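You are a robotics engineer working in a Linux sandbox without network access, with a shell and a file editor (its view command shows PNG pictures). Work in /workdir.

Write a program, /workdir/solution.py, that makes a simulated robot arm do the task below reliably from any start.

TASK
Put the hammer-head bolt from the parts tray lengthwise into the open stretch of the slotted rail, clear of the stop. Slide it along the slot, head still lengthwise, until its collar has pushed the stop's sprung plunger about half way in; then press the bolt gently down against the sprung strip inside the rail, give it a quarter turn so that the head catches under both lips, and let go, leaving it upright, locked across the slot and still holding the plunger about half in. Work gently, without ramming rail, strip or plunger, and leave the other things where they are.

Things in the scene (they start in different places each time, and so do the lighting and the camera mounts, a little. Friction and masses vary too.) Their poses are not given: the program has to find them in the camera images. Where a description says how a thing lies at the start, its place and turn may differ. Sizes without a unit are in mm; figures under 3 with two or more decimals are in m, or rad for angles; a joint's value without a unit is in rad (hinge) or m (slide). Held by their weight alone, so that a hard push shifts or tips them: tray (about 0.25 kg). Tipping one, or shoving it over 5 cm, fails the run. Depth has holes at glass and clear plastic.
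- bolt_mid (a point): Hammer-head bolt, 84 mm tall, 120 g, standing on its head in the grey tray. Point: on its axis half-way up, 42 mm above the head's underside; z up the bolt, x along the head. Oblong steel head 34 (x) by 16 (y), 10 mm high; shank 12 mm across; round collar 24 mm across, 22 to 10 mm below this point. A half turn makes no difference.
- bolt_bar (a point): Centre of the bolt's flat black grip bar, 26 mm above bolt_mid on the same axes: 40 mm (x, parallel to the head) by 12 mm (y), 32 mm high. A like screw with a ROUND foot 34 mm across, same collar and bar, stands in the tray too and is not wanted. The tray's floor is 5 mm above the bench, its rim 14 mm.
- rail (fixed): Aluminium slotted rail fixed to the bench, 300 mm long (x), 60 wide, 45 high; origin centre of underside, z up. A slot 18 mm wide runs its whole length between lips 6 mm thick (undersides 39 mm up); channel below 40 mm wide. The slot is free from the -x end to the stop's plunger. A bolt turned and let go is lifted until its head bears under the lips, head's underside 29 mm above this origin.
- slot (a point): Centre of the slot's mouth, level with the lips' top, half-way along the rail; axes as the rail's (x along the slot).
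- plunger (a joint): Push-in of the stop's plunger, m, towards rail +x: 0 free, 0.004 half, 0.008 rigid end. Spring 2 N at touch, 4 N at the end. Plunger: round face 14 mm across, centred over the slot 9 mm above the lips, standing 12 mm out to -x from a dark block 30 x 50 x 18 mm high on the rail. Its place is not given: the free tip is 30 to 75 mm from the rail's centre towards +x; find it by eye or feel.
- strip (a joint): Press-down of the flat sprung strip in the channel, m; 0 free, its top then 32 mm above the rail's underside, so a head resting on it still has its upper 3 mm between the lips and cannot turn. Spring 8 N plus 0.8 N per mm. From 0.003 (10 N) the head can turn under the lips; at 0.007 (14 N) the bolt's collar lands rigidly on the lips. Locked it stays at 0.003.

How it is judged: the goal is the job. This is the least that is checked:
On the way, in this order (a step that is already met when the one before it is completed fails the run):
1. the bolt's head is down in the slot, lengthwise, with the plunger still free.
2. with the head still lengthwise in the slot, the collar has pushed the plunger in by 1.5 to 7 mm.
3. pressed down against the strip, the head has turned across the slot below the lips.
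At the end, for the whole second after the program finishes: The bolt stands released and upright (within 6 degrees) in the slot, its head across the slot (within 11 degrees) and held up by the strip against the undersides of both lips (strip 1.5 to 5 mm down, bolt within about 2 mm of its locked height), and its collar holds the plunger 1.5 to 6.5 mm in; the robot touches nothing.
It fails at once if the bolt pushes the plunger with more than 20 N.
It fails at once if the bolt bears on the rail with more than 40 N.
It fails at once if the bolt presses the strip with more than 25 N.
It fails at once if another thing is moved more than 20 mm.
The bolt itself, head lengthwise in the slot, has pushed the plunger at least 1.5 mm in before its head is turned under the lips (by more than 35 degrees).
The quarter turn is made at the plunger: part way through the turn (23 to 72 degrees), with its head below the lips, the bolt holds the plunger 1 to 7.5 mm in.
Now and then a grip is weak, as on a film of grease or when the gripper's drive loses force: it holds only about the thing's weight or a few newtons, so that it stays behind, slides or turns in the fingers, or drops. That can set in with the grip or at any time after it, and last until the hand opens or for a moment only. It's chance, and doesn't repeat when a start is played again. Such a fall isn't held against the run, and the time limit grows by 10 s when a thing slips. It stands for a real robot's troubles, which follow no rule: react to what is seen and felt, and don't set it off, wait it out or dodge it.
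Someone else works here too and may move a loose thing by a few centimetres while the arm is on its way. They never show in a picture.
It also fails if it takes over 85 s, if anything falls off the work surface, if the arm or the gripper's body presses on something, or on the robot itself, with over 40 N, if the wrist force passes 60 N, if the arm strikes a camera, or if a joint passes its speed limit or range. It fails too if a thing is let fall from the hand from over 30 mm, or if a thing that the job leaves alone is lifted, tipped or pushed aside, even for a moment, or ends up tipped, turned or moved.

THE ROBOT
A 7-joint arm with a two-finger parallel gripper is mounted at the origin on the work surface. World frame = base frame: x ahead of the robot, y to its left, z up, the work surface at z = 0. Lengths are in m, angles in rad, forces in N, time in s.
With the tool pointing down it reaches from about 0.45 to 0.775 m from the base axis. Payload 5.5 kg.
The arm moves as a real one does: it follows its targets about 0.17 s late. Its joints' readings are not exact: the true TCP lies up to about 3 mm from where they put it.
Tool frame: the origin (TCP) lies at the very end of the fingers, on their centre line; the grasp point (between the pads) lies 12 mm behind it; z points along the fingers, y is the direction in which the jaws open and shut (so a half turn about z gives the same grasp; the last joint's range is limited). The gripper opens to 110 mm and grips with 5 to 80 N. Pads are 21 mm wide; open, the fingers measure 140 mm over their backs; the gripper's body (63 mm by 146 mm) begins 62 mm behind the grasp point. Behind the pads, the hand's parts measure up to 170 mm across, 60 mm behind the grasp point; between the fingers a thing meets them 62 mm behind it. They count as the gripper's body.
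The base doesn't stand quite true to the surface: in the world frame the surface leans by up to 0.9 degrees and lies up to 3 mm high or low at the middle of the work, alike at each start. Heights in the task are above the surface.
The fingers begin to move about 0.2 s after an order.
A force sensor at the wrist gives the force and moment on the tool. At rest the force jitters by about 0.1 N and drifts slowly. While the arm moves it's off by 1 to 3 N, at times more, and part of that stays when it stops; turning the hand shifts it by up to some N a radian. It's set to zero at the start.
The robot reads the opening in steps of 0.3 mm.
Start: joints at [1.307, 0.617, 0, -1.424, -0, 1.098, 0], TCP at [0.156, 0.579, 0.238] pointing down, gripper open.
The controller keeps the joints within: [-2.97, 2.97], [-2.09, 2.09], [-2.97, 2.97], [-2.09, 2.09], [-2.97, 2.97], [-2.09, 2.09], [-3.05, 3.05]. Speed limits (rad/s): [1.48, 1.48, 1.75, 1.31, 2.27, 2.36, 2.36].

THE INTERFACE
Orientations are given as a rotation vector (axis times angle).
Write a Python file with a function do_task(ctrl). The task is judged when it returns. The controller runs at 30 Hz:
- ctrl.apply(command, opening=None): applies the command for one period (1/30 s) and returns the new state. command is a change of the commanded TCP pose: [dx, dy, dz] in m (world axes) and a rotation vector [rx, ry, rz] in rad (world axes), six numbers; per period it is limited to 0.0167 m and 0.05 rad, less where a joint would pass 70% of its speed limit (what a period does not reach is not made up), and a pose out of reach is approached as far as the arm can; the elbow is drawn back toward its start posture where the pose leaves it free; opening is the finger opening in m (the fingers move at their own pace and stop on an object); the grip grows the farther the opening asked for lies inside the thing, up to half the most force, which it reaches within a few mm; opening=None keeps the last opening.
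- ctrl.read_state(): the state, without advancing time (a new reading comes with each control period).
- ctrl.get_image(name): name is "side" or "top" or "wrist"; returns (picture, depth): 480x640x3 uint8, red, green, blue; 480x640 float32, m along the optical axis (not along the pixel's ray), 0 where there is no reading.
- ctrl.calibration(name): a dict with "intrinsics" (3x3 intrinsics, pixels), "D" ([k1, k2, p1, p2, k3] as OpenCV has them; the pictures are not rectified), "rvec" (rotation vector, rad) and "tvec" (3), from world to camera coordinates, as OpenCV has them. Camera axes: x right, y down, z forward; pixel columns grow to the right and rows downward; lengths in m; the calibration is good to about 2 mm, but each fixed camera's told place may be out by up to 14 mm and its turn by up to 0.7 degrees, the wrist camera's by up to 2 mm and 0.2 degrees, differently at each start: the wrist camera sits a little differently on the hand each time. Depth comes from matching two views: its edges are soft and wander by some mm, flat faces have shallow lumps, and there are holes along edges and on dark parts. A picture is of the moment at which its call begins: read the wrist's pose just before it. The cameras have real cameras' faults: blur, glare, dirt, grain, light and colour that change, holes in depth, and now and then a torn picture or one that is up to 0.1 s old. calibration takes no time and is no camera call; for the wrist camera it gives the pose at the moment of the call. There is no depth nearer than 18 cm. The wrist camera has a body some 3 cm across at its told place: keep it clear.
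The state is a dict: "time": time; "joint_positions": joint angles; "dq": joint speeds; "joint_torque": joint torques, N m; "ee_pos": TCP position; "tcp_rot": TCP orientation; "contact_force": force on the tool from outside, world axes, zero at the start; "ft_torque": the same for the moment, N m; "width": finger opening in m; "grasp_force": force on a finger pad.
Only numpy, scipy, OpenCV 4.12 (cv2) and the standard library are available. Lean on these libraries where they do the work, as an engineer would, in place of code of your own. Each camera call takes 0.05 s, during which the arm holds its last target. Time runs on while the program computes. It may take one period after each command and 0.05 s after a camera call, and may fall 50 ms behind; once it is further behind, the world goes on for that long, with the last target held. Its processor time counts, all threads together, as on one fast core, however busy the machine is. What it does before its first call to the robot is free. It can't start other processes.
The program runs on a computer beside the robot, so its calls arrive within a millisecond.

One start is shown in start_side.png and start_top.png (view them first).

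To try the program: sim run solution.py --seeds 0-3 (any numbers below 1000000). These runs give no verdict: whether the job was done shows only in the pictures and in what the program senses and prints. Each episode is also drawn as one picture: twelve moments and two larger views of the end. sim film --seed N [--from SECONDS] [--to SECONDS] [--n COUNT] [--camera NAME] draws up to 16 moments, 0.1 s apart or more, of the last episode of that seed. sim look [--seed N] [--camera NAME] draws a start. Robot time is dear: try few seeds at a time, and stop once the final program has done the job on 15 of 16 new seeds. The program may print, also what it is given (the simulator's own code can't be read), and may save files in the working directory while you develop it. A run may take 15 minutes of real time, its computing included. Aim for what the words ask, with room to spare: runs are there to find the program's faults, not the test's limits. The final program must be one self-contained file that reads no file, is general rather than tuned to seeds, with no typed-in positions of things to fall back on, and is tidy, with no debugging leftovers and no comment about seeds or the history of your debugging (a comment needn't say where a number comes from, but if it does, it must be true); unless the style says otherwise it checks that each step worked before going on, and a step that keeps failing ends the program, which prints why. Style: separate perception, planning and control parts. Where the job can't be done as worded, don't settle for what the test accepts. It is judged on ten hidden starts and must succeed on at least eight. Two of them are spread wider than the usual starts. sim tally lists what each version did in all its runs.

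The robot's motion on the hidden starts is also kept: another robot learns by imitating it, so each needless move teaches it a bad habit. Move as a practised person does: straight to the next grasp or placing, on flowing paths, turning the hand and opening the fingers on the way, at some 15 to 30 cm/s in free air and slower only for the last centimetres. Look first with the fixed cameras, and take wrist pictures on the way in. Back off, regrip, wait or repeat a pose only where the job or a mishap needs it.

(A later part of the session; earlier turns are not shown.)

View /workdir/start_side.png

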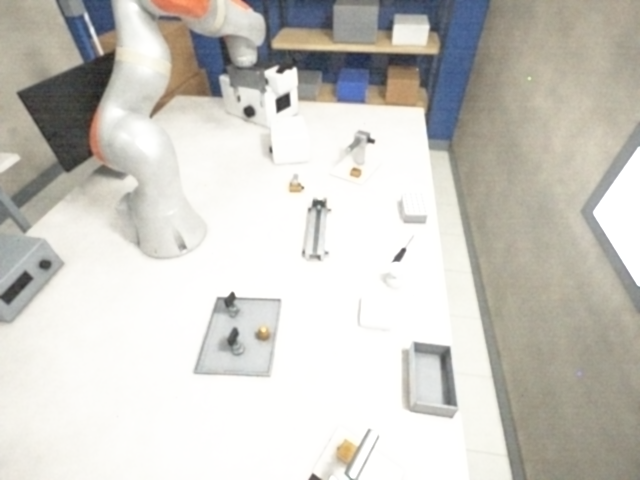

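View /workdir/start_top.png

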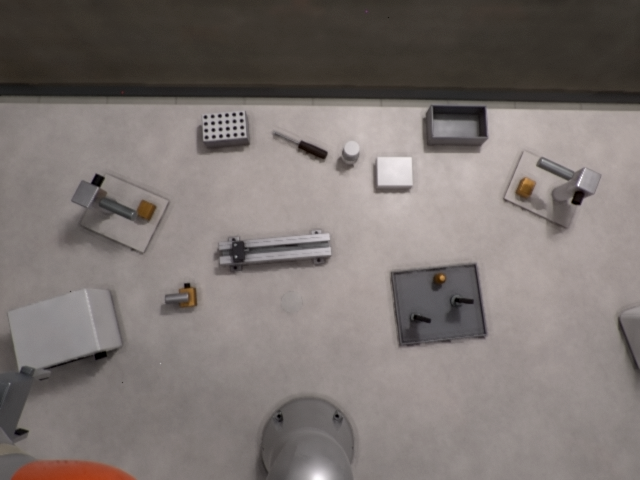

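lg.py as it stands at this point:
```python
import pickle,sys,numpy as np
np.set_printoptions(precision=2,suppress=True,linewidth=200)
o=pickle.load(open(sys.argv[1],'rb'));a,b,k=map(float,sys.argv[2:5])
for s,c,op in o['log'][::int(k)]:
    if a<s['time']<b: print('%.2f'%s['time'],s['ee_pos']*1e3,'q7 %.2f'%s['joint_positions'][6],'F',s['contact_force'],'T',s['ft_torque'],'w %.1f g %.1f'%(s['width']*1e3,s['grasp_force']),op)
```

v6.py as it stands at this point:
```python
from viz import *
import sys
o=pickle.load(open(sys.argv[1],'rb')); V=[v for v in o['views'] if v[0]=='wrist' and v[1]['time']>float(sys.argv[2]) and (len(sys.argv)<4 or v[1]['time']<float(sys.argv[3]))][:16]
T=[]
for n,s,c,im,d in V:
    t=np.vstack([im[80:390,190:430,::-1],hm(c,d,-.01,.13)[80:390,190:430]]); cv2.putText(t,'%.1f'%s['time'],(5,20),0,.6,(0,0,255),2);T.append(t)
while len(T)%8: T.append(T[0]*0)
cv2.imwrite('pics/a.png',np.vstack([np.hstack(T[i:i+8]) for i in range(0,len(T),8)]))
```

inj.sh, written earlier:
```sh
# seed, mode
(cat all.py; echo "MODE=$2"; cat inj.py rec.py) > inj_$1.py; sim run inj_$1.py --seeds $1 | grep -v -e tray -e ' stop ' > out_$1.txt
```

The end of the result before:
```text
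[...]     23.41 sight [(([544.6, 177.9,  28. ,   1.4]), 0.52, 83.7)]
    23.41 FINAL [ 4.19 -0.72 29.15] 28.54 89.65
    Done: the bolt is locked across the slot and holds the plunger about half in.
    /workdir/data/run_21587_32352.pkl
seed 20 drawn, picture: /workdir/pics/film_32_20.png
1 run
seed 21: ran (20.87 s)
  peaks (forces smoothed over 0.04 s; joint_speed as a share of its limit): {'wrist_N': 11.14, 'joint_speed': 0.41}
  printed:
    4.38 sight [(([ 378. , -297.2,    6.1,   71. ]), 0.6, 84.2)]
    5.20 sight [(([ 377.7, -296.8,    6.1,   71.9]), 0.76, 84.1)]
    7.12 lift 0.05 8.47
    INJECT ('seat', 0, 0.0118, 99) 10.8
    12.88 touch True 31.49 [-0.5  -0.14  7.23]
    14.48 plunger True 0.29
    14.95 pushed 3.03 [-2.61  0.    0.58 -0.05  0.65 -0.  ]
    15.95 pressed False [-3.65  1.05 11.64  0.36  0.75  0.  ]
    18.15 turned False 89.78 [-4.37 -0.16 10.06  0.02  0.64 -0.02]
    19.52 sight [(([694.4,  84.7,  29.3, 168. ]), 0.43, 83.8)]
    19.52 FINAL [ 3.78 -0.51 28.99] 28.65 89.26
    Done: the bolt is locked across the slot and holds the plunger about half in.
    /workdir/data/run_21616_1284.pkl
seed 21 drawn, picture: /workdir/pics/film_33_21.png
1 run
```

```bash
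cd /workdir; python3 lg.py data/run_21616_1284.pkl 10.7 16 12; python3 lg.py data/run_21587_32352.pkl 6.4 8.4 3
```

```text
10.88 [686.64  54.71 125.72] q7 -1.28 F [ 0.11  0.05 -1.06] T [ 0.02  0.01 -0.  ] w 11.8 g 39.9 0.0118
11.28 [687.06  54.58 116.55] q7 -1.28 F [ 0.72 -0.05 -1.04] T [ 0.01  0.   -0.01] w 12.1 g 7.5 0.0118
11.68 [687.12  54.46 103.8 ] q7 -1.28 F [-0.03  0.09 -0.94] T [0.01 0.01 0.  ] w 12.1 g 7.5 0.0118
12.08 [687.17  54.38  98.43] q7 -1.28 F [ 0.2   0.12 -0.99] T [ 0.01  0.   -0.01] w 12.1 g 7.5 0.0118
12.48 [687.21  54.33  93.23] q7 -1.29 F [ 0.47  0.48 -1.01] T [0.   0.01 0.  ] w 12.1 g 7.5 0.0118
12.88 [687.26  54.28  88.04] q7 -1.29 F [-0.27  0.1   6.3 ] T [0.02 0.08 0.  ] w 12.1 g 7.6 0.0118
13.28 [687.57  55.84  88.71] q7 -1.28 F [-0.3  -0.31 -0.72] T [-0.01  0.01  0.01] w 12.1 g 7.5 0.0118
13.68 [690.33  69.71  88.65] q7 -1.26 F [ 0.15  0.09 -1.08] T [ 0.01  0.02 -0.01] w 12.1 g 7.5 0.0118
14.08 [692.1   78.66  88.56] q7 -1.25 F [ 0.58 -0.12 -1.09] T [ 0.02  0.01 -0.02] w 12.1 g 7.5 0.0118
14.48 [692.82  82.23  88.52] q7 -1.25 F [ 0.17 -1.9  -0.81] T [-0.48  0.1  -0.02] w 11.8 g 7.4 0.0118
14.88 [693.55  85.73  88.49] q7 -1.24 F [-0.44 -2.47 -0.26] T [-0.65  0.1  -0.01] w 11.8 g 7.4 0.0118
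15.28 [693.76  86.31  87.82] q7 -1.24 F [-1.36 -3.32  6.97] T [-0.68  0.44  0.  ] w 12.1 g 7.4 0.0118
15.68 [693.92  86.31  84.63] q7 -1.24 F [-1.33 -3.03  9.82] T [-0.66  0.47  0.  ] w 12.1 g 7.4 0.0118
6.44 [ 424.45 -231.1    61.67] q7 -1.84 F [-0.    0.14  1.4 ] T [ 0.03  0.05 -0.01] w 11.8 g 40.0 0.0
6.54 [ 424.45 -231.1    61.66] q7 -1.84 F [-0.29  0.25  1.87] T [ 0.05  0.07 -0.  ] w 11.8 g 40.0 0.01205
6.64 [ 424.43 -231.09   61.69] q7 -1.83 F [ 0.03  0.21 -1.26] T [ 0.03  0.01 -0.01] w 11.8 g 40.0 0.01205
6.74 [ 424.39 -231.06   62.39] q7 -1.83 F [ 0.32  0.64 -1.64] T [ 0.02  0.01 -0.01] w 11.8 g 16.3 0.01205
6.84 [ 424.4  -231.04   64.63] q7 -1.83 F [-0.06  0.31 -0.36] T [ 0.02  0.02 -0.01] w 12.1 g 0.1 0.01205
6.94 [ 424.42 -231.01   67.94] q7 -1.83 F [-0.38 -0.2   0.14] T [0.02 0.03 0.  ] w 12.1 g 0.1 0.01205
7.09 [ 424.45 -230.98   72.34] q7 -1.83 F [-0.15  0.08  0.19] T [ 0.02  0.03 -0.  ] w 12.1 g 0.1 0.01205
7.19 [ 424.52 -231.02   72.01] q7 -1.83 F [0.02 0.3  0.4 ] T [ 0.02  0.04 -0.01] w 12.1 g 0.1 0.01205
7.29 [ 424.43 -230.98   70.78] q7 -1.82 F [-0.14  0.25 -0.05] T [0.01 0.02 0.  ] w 12.1 g 0.1 0.01205
7.44 [ 424.43 -230.99   70.23] q7 -1.82 F [ 0.07  0.15 -0.18] T [0.02 0.02 0.  ] w 12.1 g 0.1 0.01205
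7.54 [ 424.43 -230.99   70.16] q7 -1.82 F [-0.23  0.32  0.05] T [0.02 0.02 0.  ] w 12.1 g 0.1 0.01205
7.64 [ 424.43 -231.     70.13] q7 -1.82 F [-0.28  0.12  0.  ] T [ 0.02  0.02 -0.  ] w 12.1 g 0.1 0.01205
7.74 [ 424.43 -231.     70.13] q7 -1.82 F [-0.22  0.12 -0.15] T [ 0.02  0.02 -0.  ] w 12.1 g 0.1 0.01205
7.84 [ 424.44 -231.     70.12] q7 -1.82 F [-0.05  0.34 -0.06] T [ 0.03  0.03 -0.01] w 12.1 g 0.1 0.06
7.94 [ 424.43 -230.99   70.12] q7 -1.82 F [-0.27 -0.05  0.05] T [0.02 0.03 0.  ] w 12.1 g 0.1 0.06
8.04 [ 424.44 -231.     70.12] q7 -1.82 F [-0.08  0.25 -0.  ] T [ 0.01  0.   -0.  ] w 26.2 g 0.0 0.06
8.14 [ 424.43 -230.99   70.14] q7 -1.82 F [-0.07  0.13  0.18] T [ 0.02  0.01 -0.01] w 54.4 g 0.0 0.06
8.24 [ 424.4  -230.97   70.83] q7 -1.81 F [ 0.09  0.1  -0.68] T [0.02 0.01 0.01] w 59.4 g 0.0 0.06
8.34 [ 424.35 -230.89   74.3 ] q7 -1.81 F [-0.26  0.33 -0.92] T [ 0.01 -0.    0.  ] w 60.0 g 0.0 0.06
```

```bash
cd /workdir; sh inj.sh 22 "('carry',.5,.01200,99)"; sh inj.sh 23 "('slide',.2,.01197,99)"; sh inj.sh 24 "('press',.35,.01202,.25)"; sh inj.sh 25 "('turn',.45,.01198,99)";  sh inj.sh 26 "('turn',-.1,.01198,99)"; cat out_2[2-6].txt | grep -v -e drawn -e '1 run' -e printed
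```

```text
seed 22: ran (26.85 s)
  peaks (forces smoothed over 0.04 s; joint_speed as a share of its limit): {'wrist_N': 2.43, 'joint_speed': 0.48}
    5.05 sight [(([ 406.8, -327.5,    6.4,  169.6]), 0.6, 84.0)]
    5.87 sight [(([ 407.2, -328.5,    6.5,  170. ]), 0.87, 84.0)]
    7.78 lift -0.08 8.46
    INJECT ('carry', 0.5, 0.012, 99) 8.7667
    13.65 touch False 28.0 [-0.1  -0.57  0.48]
    15.05 sight []
    15.20 sight []
    15.35 sight []
    16.67 lying None
    17.18 lying None
    17.70 lying None
    19.18 lying None
    21.30 lying None
    23.15 lying None
    25.50 lying None
    Stopped: the bolt is not to be seen standing or lying flat near where it was lost.
    /workdir/data/run_21663_2444.pkl
seed 23: ran (28.39 s, 0.06 s of it while the program computed)
  peaks (forces smoothed over 0.04 s; joint_speed as a share of its limit): {'wrist_N': 11.61, 'joint_speed': 0.38}
    4.88 sight [(([ 533.4, -324.5,    6.7,  112. ]), 0.73, 84.0)]
    5.72 sight [(([ 534. , -323.9,    6.7,  111.8]), 0.77, 84.1)]
    7.64 lift -0.03 8.46
    13.64 touch True 31.46 [-0.92 -0.32  7.39]
    INJECT ('slide', 0.2, 0.01197, 99) 13.875
    15.34 plunger True 1.17
    15.91 pushed 1.06 [-1.14  0.06  2.16 -0.03  0.23 -0.  ]
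    18.61 sight [(([515.1, 269.7,  30. ,  79.5]), -0.82, 84.0)]
    18.61 FINAL [-15.56  -0.27  31.87] 31.81 0.25
    18.6 s: the plunger does not push back as it should; taking the bolt again
    19.23 sight [(([515.1, 269.7,  25.9,  79.6]), -0.78, 84.0)]
    21.98 plunger True 0.4
    22.44 pushed 3.03 [-2.32 -0.02  0.08 -0.05  0.65  0.01]
    23.44 pressed False [-4.41  1.19 11.23  0.28  1.05  0.01]
    25.64 turned False 89.78 [-7.79  1.64  9.55  0.16  0.79 -0.03]
    27.04 sight [(([518.6, 289.2,  26.9, 168.7]), 0.45, 83.9)]
    27.04 FINAL [ 4.27 -0.01 28.96] 28.84 89.39
    Done: the bolt is locked across the slot and holds the plunger about half in.
    /workdir/data/run_21699_4032.pkl
seed 24: ran (28.53 s)
  peaks (forces smoothed over 0.04 s; joint_speed as a share of its limit): {'wrist_N': 11.34, 'joint_speed': 0.45}
    4.65 sight [(([ 466.5, -245.6,    5.9,   37.3]), 0.93, 84.0)]
    5.50 sight [(([ 466.5, -245.8,    6. ,   36. ]), 0.65, 84.1)]
    7.42 lift -0.0 8.47
    13.05 touch True 31.91 [-1.2  -0.35  8.16]
    14.62 plunger True 0.03
    15.05 pushed 3.04 [-2.16 -0.45  0.52 -0.06  0.65 -0.  ]
    INJECT ('press', 0.35, 0.01202, 0.25) 15.4167
    15.68 pressed True [-1.89  0.37  6.78  0.16  0.55 -0.  ]
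    18.32 sight [(([494.1, 211.1,  30.6,  89.9]), -0.85, 83.9)]
    18.32 FINAL [-31.11   0.28  32.35] 31.62 0.41
    18.3 s: the bolt does not hold the strip down; taking the bolt again
    19.13 sight [(([494.1, 211.1,  30.5,  90. ]), -0.78, 83.7)]
    22.18 plunger True -0.06
    22.62 pushed 2.98 [-2.   -0.07  0.68 -0.06  0.64  0.01]
    23.62 pressed False [-3.25  1.82 11.87  0.38  0.85  0.02]
    25.82 turned False 89.78 [-0.54 -1.12 10.62 -0.1   0.59  0.06]
    27.18 sight [(([495. , 246.2,  27.3,  -0.3]), 0.64, 83.7)]
    27.18 FINAL [ 3.97 -0.77 29.28] 28.58 89.35
    Done: the bolt is locked across the slot and holds the plunger about half in.
    /workdir/data/run_21734_5208.pkl
seed 25: ran (25.05 s, 0.05 s of it while the program computed)
  peaks (forces smoothed over 0.04 s; joint_speed as a share of its limit): {'wrist_N': 11.62, 'joint_speed': 0.39}
    4.73 sight [(([ 463.5, -226.5,    5.6,  114.4]), 0.95, 83.8)]
    5.58 sight [(([ 464.1, -227.1,    5.7,  113.8]), 0.78, 84.0)]
    7.50 lift 0.1 8.47
    12.77 touch True 31.54 [-0.34 -0.5   8.34]
    14.33 plunger True 0.04
    14.77 pushed 3.07 [-2.43  0.14  0.57 -0.07  0.66 -0.01]
    15.77 pressed False [-4.13  1.7  11.71  0.38  0.96  0.01]
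    INJECT ('turn', 0.45, 0.01198, 99) 16.2333
    16.53 turned True 22.14 [-2.07  0.22  6.99  0.03  0.5   0.03]
    17.93 sight [(([526.6, 177.4,  27.9,  61.3]), 0.0, 83.9)]
    17.93 FINAL [ 4.09 -0.14 29.  ] 28.79 25.3
    17.9 s: the head does not turn freely under the lips; taking the bolt again
    18.58 sight [(([526.5, 177.3,  27.8,  61.6]), 0.0, 83.9)]
    20.57 pressed False [-1.39  1.41 10.87  0.38  0.37 -0.  ]
    22.33 turned False 89.79 [-2.43  0.09  9.02 -0.04  0.66  0.02]
    23.70 sight [(([527.4, 177.8,  27.8, 176.9]), 0.55, 84.0)]
    23.70 FINAL [ 4.49 -0.9  28.88] 28.64 89.75
    Done: the bolt is locked across the slot and holds the plunger about half in.
    /workdir/data/run_21769_6438.pkl
seed 26: ran (28.73 s, 0.07 s of it while the program computed)
  peaks (forces smoothed over 0.04 s; joint_speed as a share of its limit): {'wrist_N': 10.9, 'joint_speed': 0.37}
    5.02 sight [(([ 398.4, -387.5,    7. ,   27.4]), 0.55, 84.1), (([ 390.7, -455.1,    7.7,   64.7]), -0.88, 84.0)]
    5.87 sight [(([ 399.1, -388. ,    7.1,   27.3]), 0.77, 84.0)]
    7.78 lift 0.24 8.45
    13.22 touch True 33.79 [-0.47 -0.13  5.38]
    14.78 plunger True 0.05
    15.22 pushed 3.08 [-2.86  0.03  0.7  -0.01  0.66  0.01]
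    16.22 pressed False [-3.37  1.56 11.47  0.39  0.71  0.01]
    INJECT ('turn', -0.1, 0.01198, 99) 16.2167
    16.52 turned True 1.27 [-0.9   0.25  5.18  0.05  0.24  0.01]
    19.18 sight [(([524.4,  76.4,  31.5,  95.4]), -0.8, 84.0)]
    19.18 FINAL [-11.4    0.16  31.64] 31.69 0.74
    19.2 s: the head does not turn freely under the lips; taking the bolt again
    19.70 sight [(([524.4,  76.3,  31.5,  95.5]), -0.74, 84.0)]
    22.38 plunger True -0.17
    22.82 pushed 3.06 [-3.   -0.15  0.68 -0.01  0.66 -0.  ]
    23.82 pressed False [-3.25  1.7  11.48  0.43  0.74  0.01]
    26.02 turned False 89.78 [-2.88  0.29 10.08  0.05  0.63  0.02]
    27.38 sight [(([524. ,  91.5,  28.4,   5. ]), 0.72, 83.8)]
    27.38 FINAL [ 3.7  -1.01 28.72] 28.72 88.87
    Done: the bolt is locked across the slot and holds the plunger about half in.
    /workdir/data/run_21804_7614.pkl
```

```bash
cd /workdir; python3 v6.py data/run_21663_2444.pkl 7; python3 lg.py data/run_21663_2444.pkl 10.5 14.3 4;  python3 lg.py data/run_21734_5208.pkl 15.4 17.5 2
```

View /workdir/pics/a.png

```text
10.52 [537.88  57.36 159.09] q7 -1.32 F [0.03 0.45 0.84] T [ 0.05  0.01 -0.01] w 12.1 g 0.0 0.012
10.65 [539.31  64.12 148.47] q7 -1.34 F [ 0.18  0.3  -0.23] T [ 0.04 -0.   -0.  ] w 12.1 g 0.0 0.012
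10.78 [540.12  66.29 140.1 ] q7 -1.35 F [-0.07 -0.53  0.23] T [ 0.01 -0.02 -0.01] w 12.1 g 0.0 0.012
10.92 [540.34  66.77 133.98] q7 -1.36 F [ 0.18 -0.5  -0.42] T [-0.   -0.   -0.01] w 12.1 g 0.0 0.012
11.10 [540.38  66.87 128.02] q7 -1.36 F [-0.13  0.27  0.47] T [-0.    0.01  0.01] w 12.1 g 0.0 0.012
11.28 [540.87  67.39 125.  ] q7 -1.37 F [ 0.34 -0.61  0.15] T [-0.01  0.   -0.  ] w 12.1 g 0.0 0.012
11.42 [541.53  68.08 123.19] q7 -1.37 F [ 0.2  -0.23  0.73] T [ 0.   -0.01 -0.  ] w 12.1 g 0.0 0.012
11.55 [541.75  68.34 118.86] q7 -1.38 F [ 0.19 -0.79  0.06] T [-0.02 -0.   -0.02] w 12.1 g 0.0 0.012
11.68 [541.78  68.36 112.79] q7 -1.38 F [ 0.35 -0.58  0.22] T [-0.01  0.   -0.02] w 12.1 g 0.0 0.012
11.82 [541.77  68.33 107.35] q7 -1.39 F [ 0.55 -0.63 -0.26] T [-0.01 -0.01 -0.01] w 12.1 g 0.0 0.012
11.95 [541.78  68.3  104.15] q7 -1.39 F [-0.38 -0.56  0.22] T [-0.02  0.01 -0.03] w 12.1 g 0.0 0.012
12.08 [541.81  68.29 102.09] q7 -1.40 F [-0.08 -0.8   0.2 ] T [-0.01 -0.01 -0.03] w 12.1 g 0.0 0.012
12.22 [541.83  68.27 100.29] q7 -1.40 F [-0.25 -0.39  0.28] T [-0.01  0.01 -0.01] w 12.1 g 0.0 0.012
12.35 [541.84  68.26  98.54] q7 -1.41 F [-0.38 -0.44  0.01] T [-0.    0.01 -0.02] w 12.1 g 0.0 0.012
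12.48 [541.85  68.25  96.8 ] q7 -1.41 F [-0.49 -0.69  0.41] T [-0.    0.01 -0.02] w 12.1 g 0.0 0.012
12.62 [541.86  68.23  95.07] q7 -1.42 F [ 0.19 -0.64  0.21] T [-0.01 -0.   -0.02] w 12.1 g 0.0 0.012
12.75 [541.87  68.22  93.34] q7 -1.42 F [ 0.05 -0.59  0.03] T [ 0.    0.   -0.02] w 12.1 g 0.0 0.012
12.88 [541.87  68.2   91.6 ] q7 -1.42 F [-0.09 -0.15  0.2 ] T [-0.01 -0.   -0.01] w 12.1 g 0.0 0.012
13.02 [541.88  68.2   89.87] q7 -1.43 F [ 0.09 -0.55  0.04] T [ 0.    0.01 -0.01] w 12.1 g 0.0 0.012
13.15 [541.89  68.18  88.14] q7 -1.43 F [-0.02 -0.31  0.11] T [ 0.    0.   -0.01] w 12.1 g 0.0 0.012
13.28 [541.9   68.17  86.41] q7 -1.44 F [-0.37 -0.26  0.38] T [-0.02 -0.   -0.02] w 12.1 g 0.0 0.012
13.42 [541.9   68.15  84.81] q7 -1.44 F [-0.09 -0.12 -0.12] T [ 0.01  0.   -0.  ] w 12.1 g 0.0 0.012
13.55 [541.9   68.14  84.01] q7 -1.44 F [-0.14 -0.27  0.19] T [ 0.    0.01 -0.  ] w 12.1 g 0.0 0.012
13.68 [541.91  68.14  83.81] q7 -1.45 F [ 0.14 -0.41  0.32] T [-0.01  0.   -0.01] w 12.1 g 0.0 0.06
13.82 [541.91  68.14  83.78] q7 -1.45 F [-0.08 -0.25  0.35] T [-0.    0.   -0.01] w 12.1 g 0.0 0.06
13.95 [541.92  68.14  83.77] q7 -1.45 F [-0.22 -0.16  0.43] T [ 0.    0.   -0.01] w 38.0 g 0.0 0.06
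14.08 [541.88  68.14  84.05] q7 -1.46 F [ 0.04 -0.31 -0.59] T [-0.01  0.01 -0.02] w 58.7 g 0.0 0.06
14.22 [541.79  68.16  87.92] q7 -1.46 F [-0.34 -0.44 -0.6 ] T [ 0. -0. -0.] w 60.0 g 0.0 0.06
15.42 [494.01 247.17  85.69] q7 -1.08 F [-0.98 -3.99  7.37] T [-0.83  0.24  0.  ] w 11.8 g 40.0 0.0
15.48 [494.03 247.19  85.18] q7 -1.08 F [-0.95 -3.8   7.82] T [-0.85  0.25  0.  ] w 11.8 g 40.0 0.01202
15.55 [494.03 247.18  84.62] q7 -1.08 F [-1.56 -4.13  8.32] T [-0.85  0.27 -0.  ] w 11.8 g 40.0 0.01202
15.62 [494.04 247.18  84.05] q7 -1.08 F [-1.33 -4.08  8.24] T [-0.86  0.28 -0.  ] w 11.8 g 40.0 0.01202
15.68 [494.07 247.25  83.44] q7 -1.08 F [0.3  0.13 0.05] T [ 0.01 -0.01  0.  ] w 12.1 g 0.2 0.01202
15.75 [493.98 247.36  82.8 ] q7 -1.09 F [-0.17 -0.35 -0.72] T [-0.    0.01  0.01] w 12.1 g 0.0 0.0
15.82 [493.95 247.3   82.91] q7 -1.09 F [ 0.11 -0.68 -0.06] T [-0.03 -0.    0.01] w 12.1 g 0.1 0.0
15.88 [493.99 247.29  83.16] q7 -1.09 F [-0.17 -0.47  0.19] T [0.   0.01 0.01] w 12.1 g 0.0 0.0
15.95 [493.97 247.26  83.28] q7 -1.09 F [-0.34 -0.45 -1.19] T [0.02 0.   0.01] w 11.8 g 40.0 0.0
16.02 [493.95 247.25  83.35] q7 -1.09 F [-0.38 -0.29 -1.29] T [0.04 0.   0.01] w 11.8 g 40.0 0.0
16.08 [493.95 247.24  83.36] q7 -1.09 F [-0.16 -0.48 -1.03] T [0.03 0.01 0.01] w 11.8 g 40.0 0.0
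16.15 [493.95 247.13  83.33] q7 -1.09 F [-0.28 -0.28 -0.99] T [ 0.04 -0.01  0.01] w 11.8 g 40.0 0.0
16.22 [493.95 246.67  83.31] q7 -1.09 F [-0.25 -0.21 -1.18] T [0.05 0.01 0.  ] w 11.8 g 40.0 0.0
16.28 [493.94 245.9   83.31] q7 -1.09 F [ 0.06 -0.25 -1.45] T [ 0.04 -0.    0.01] w 11.8 g 40.0 0.0
16.35 [493.94 244.82  83.31] q7 -1.09 F [ 0.01 -0.3  -1.69] T [ 0.03  0.02 -0.  ] w 11.8 g 40.0 0.0
16.42 [493.96 243.6   83.32] q7 -1.09 F [-0.09 -0.07 -1.29] T [0.03 0.01 0.02] w 11.8 g 40.0 0.0
16.48 [493.96 242.32  83.33] q7 -1.10 F [ 0.05 -0.5  -1.3 ] T [ 0.02 -0.    0.  ] w 11.8 g 40.0 0.0
16.55 [493.97 241.    83.34] q7 -1.10 F [-0.16 -0.39 -0.83] T [0.04 0.   0.01] w 11.8 g 40.0 0.0
16.62 [493.98 239.68  83.35] q7 -1.10 F [-0.16 -0.21 -1.23] T [ 0.03  0.   -0.01] w 11.8 g 40.0 0.0
16.68 [494.   238.36  83.36] q7 -1.10 F [-0.43 -0.21 -1.12] T [0.03 0.01 0.01] w 11.8 g 40.0 0.0
16.75 [494.   237.07  83.37] q7 -1.11 F [-0.52 -0.44 -0.98] T [ 0.02  0.01 -0.  ] w 11.8 g 40.0 0.0
16.82 [494.01 235.99  83.38] q7 -1.11 F [-0.11 -0.15 -1.09] T [0.01 0.   0.01] w 11.8 g 40.0 0.0
16.88 [494.02 235.3   83.39] q7 -1.11 F [ 0.06 -0.23 -1.14] T [0. 0. 0.] w 11.8 g 40.0 0.0
16.95 [494.02 234.95  83.39] q7 -1.11 F [-0.17  0.06 -1.08] T [0.03 0.01 0.01] w 11.8 g 40.0 0.06
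17.02 [494.02 234.79  83.39] q7 -1.11 F [-0.2   0.17 -1.08] T [ 0.04  0.   -0.  ] w 11.8 g 40.0 0.06
17.08 [494.01 234.74  83.39] q7 -1.11 F [-0.16 -0.   -1.05] T [0.03 0.01 0.01] w 11.8 g 40.0 0.06
17.15 [494.02 234.7   83.4 ] q7 -1.11 F [-0.09  0.03 -0.07] T [0.   0.01 0.  ] w 16.4 g 0.0 0.06
17.22 [494.04 234.68  83.42] q7 -1.11 F [0.14 0.23 0.22] T [0.01 0.01 0.01] w 37.7 g 0.0 0.06
17.28 [494.03 234.67  83.44] q7 -1.11 F [-0.15 -0.    0.03] T [ 0.01  0.   -0.  ] w 54.4 g 0.0 0.06
17.35 [494.02 234.66  83.71] q7 -1.11 F [ 0.08 -0.2  -0.44] T [0.01 0.01 0.  ] w 58.7 g 0.0 0.06
17.42 [493.98 234.65  84.84] q7 -1.11 F [-0.31 -0.47 -1.2 ] T [0.   0.   0.01] w 59.7 g 0.0 0.06
17.48 [493.94 234.66  87.58] q7 -1.11 F [ 0.07 -0.11 -0.99] T [ 0. -0.  0.] w 60.0 g 0.0 0.06
```

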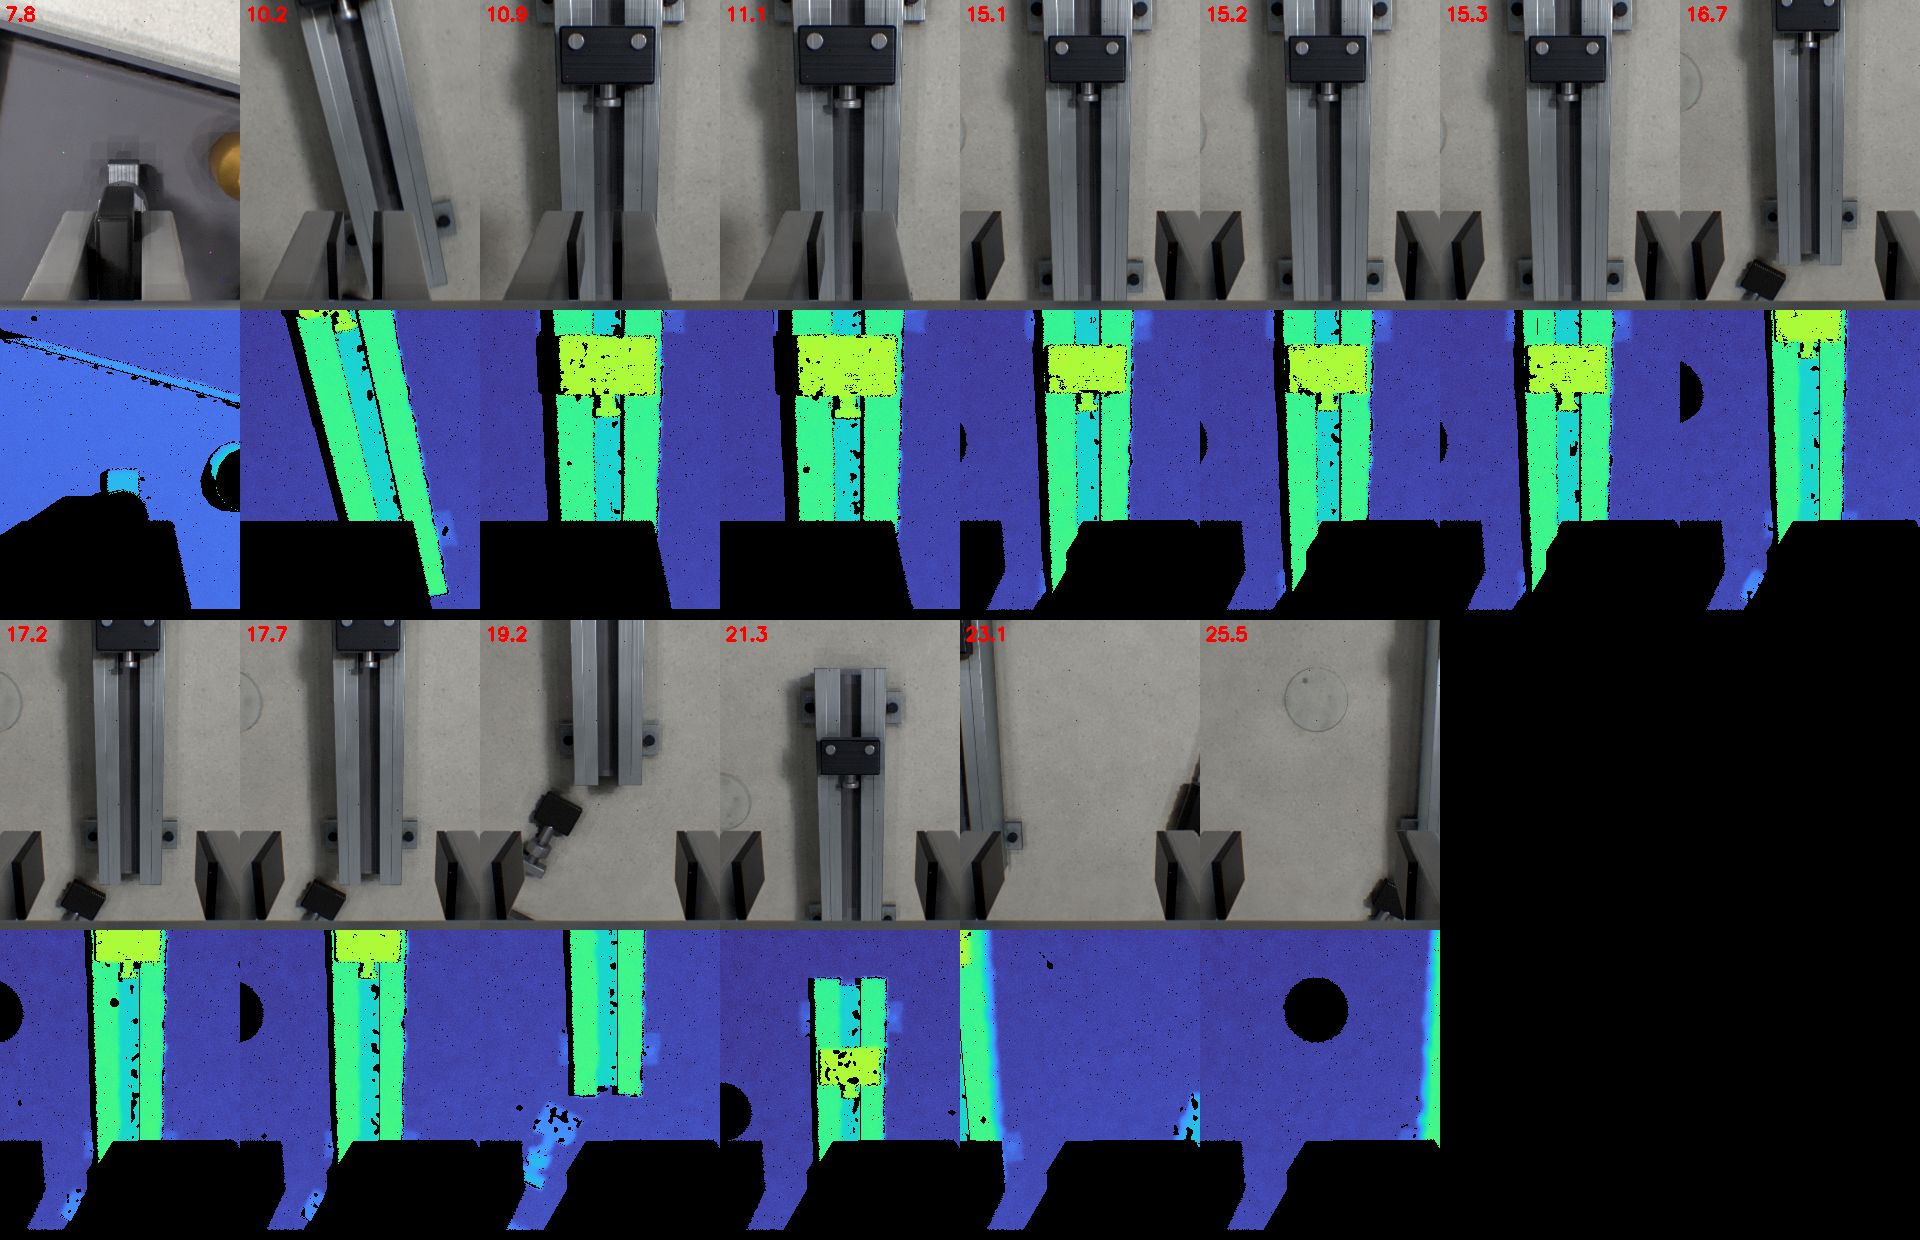

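```bash
cd /workdir; cat > t9.py <<'E'
from all import *
import pickle,glob,sys
np.set_printoptions(precision=2,suppress=True,linewidth=200)
def hp(s): return np.r_[s['ee_pos'],Rotation.from_matrix(Rotation.from_rotvec(s['tcp_rot']).as_matrix()@FLIP).as_euler('zyx')]
V=pickle.load(open('data/run_21804_7614.pkl','rb'))['views']; n,s,c,im,d=V[0]; S=survey_bench(View(Camera(c),im,d,None))
for n,s,c,im,d in V[1:]:
    if 7<s['time']<13:
        v=View(Camera(c),im,d,hp(s)); b=fit_bench(v.cloud(step=12),.0015); r=find_stop(v,b,S.stop); print(s['time'],s['ee_pos']*1e3,r and (r[0][:3]*1e3,r[1]*1e3),sag_in_hand(v)*1e3)
E
python3 t9.py; cat > sp.py <<'E'
import pickle,sys,numpy as np,cv2
from scipy.spatial.transform import Rotation as R
rows=[]
for f in sys.argv[1:]:
    o=pickle.load(open(f,'rb')); L=o['log']; t=np.array([s['time'] for s,_,_ in L]); p=np.array([s['ee_pos'] for s,_,_ in L]); r=R.from_rotvec([s['tcp_rot'] for s,_,_ in L])
    v=np.linalg.norm(np.diff(p,axis=0),axis=1)/np.diff(t); w=(r[1:]*r[:-1].inv()).magnitude()/np.diff(t)
    im=np.full((260,1600,3),255,np.uint8)
    for k in range(23): cv2.line(im,(k*72,0),(k*72,260),(220,)*3)
    for y in(.1,.2,.3): cv2.line(im,(0,int(250-y*700)),(1600,int(250-y*700)),(220,)*3)
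    for y,c in((v,(0,0,200)),(w/5,(0,150,0)),(p[1:,2],(200,0,0)),(np.array([s['width'] for s,_,_ in L[1:]]),(0,0,0))): cv2.polylines(im,[np.c_[t[1:]*72,250-y*700].astype(np.int32)],False,c,1,cv2.LINE_AA)
    for x in o['views']: cv2.circle(im,(int(x[1]['time']*72),8),3,(0,0,0),-1)
    rows.append(im)
cv2.imwrite('pics/a.png',np.vstack(rows))
E
python3 sp.py data/run_2116[567]*
```

View /workdir/pics/a.png

```text
7.7833 [ 399.05 -387.24   71.55] None -0.5342037074469521
10.3667 [520.57  10.5  168.9 ] (array([517.87, 123.64,   0.15]), np.float64(62.85609629504341)) 1.3142568135183497
11.1167 [524.81  60.32 143.13] (array([518.91, 124.23,   0.26]), np.float64(62.91576660405915)) 1.2855569004472378
11.3 [524.93  60.33 133.12] (array([518.87, 124.27,   0.2 ]), np.float64(62.85560679984649)) 1.2213705487030686
```

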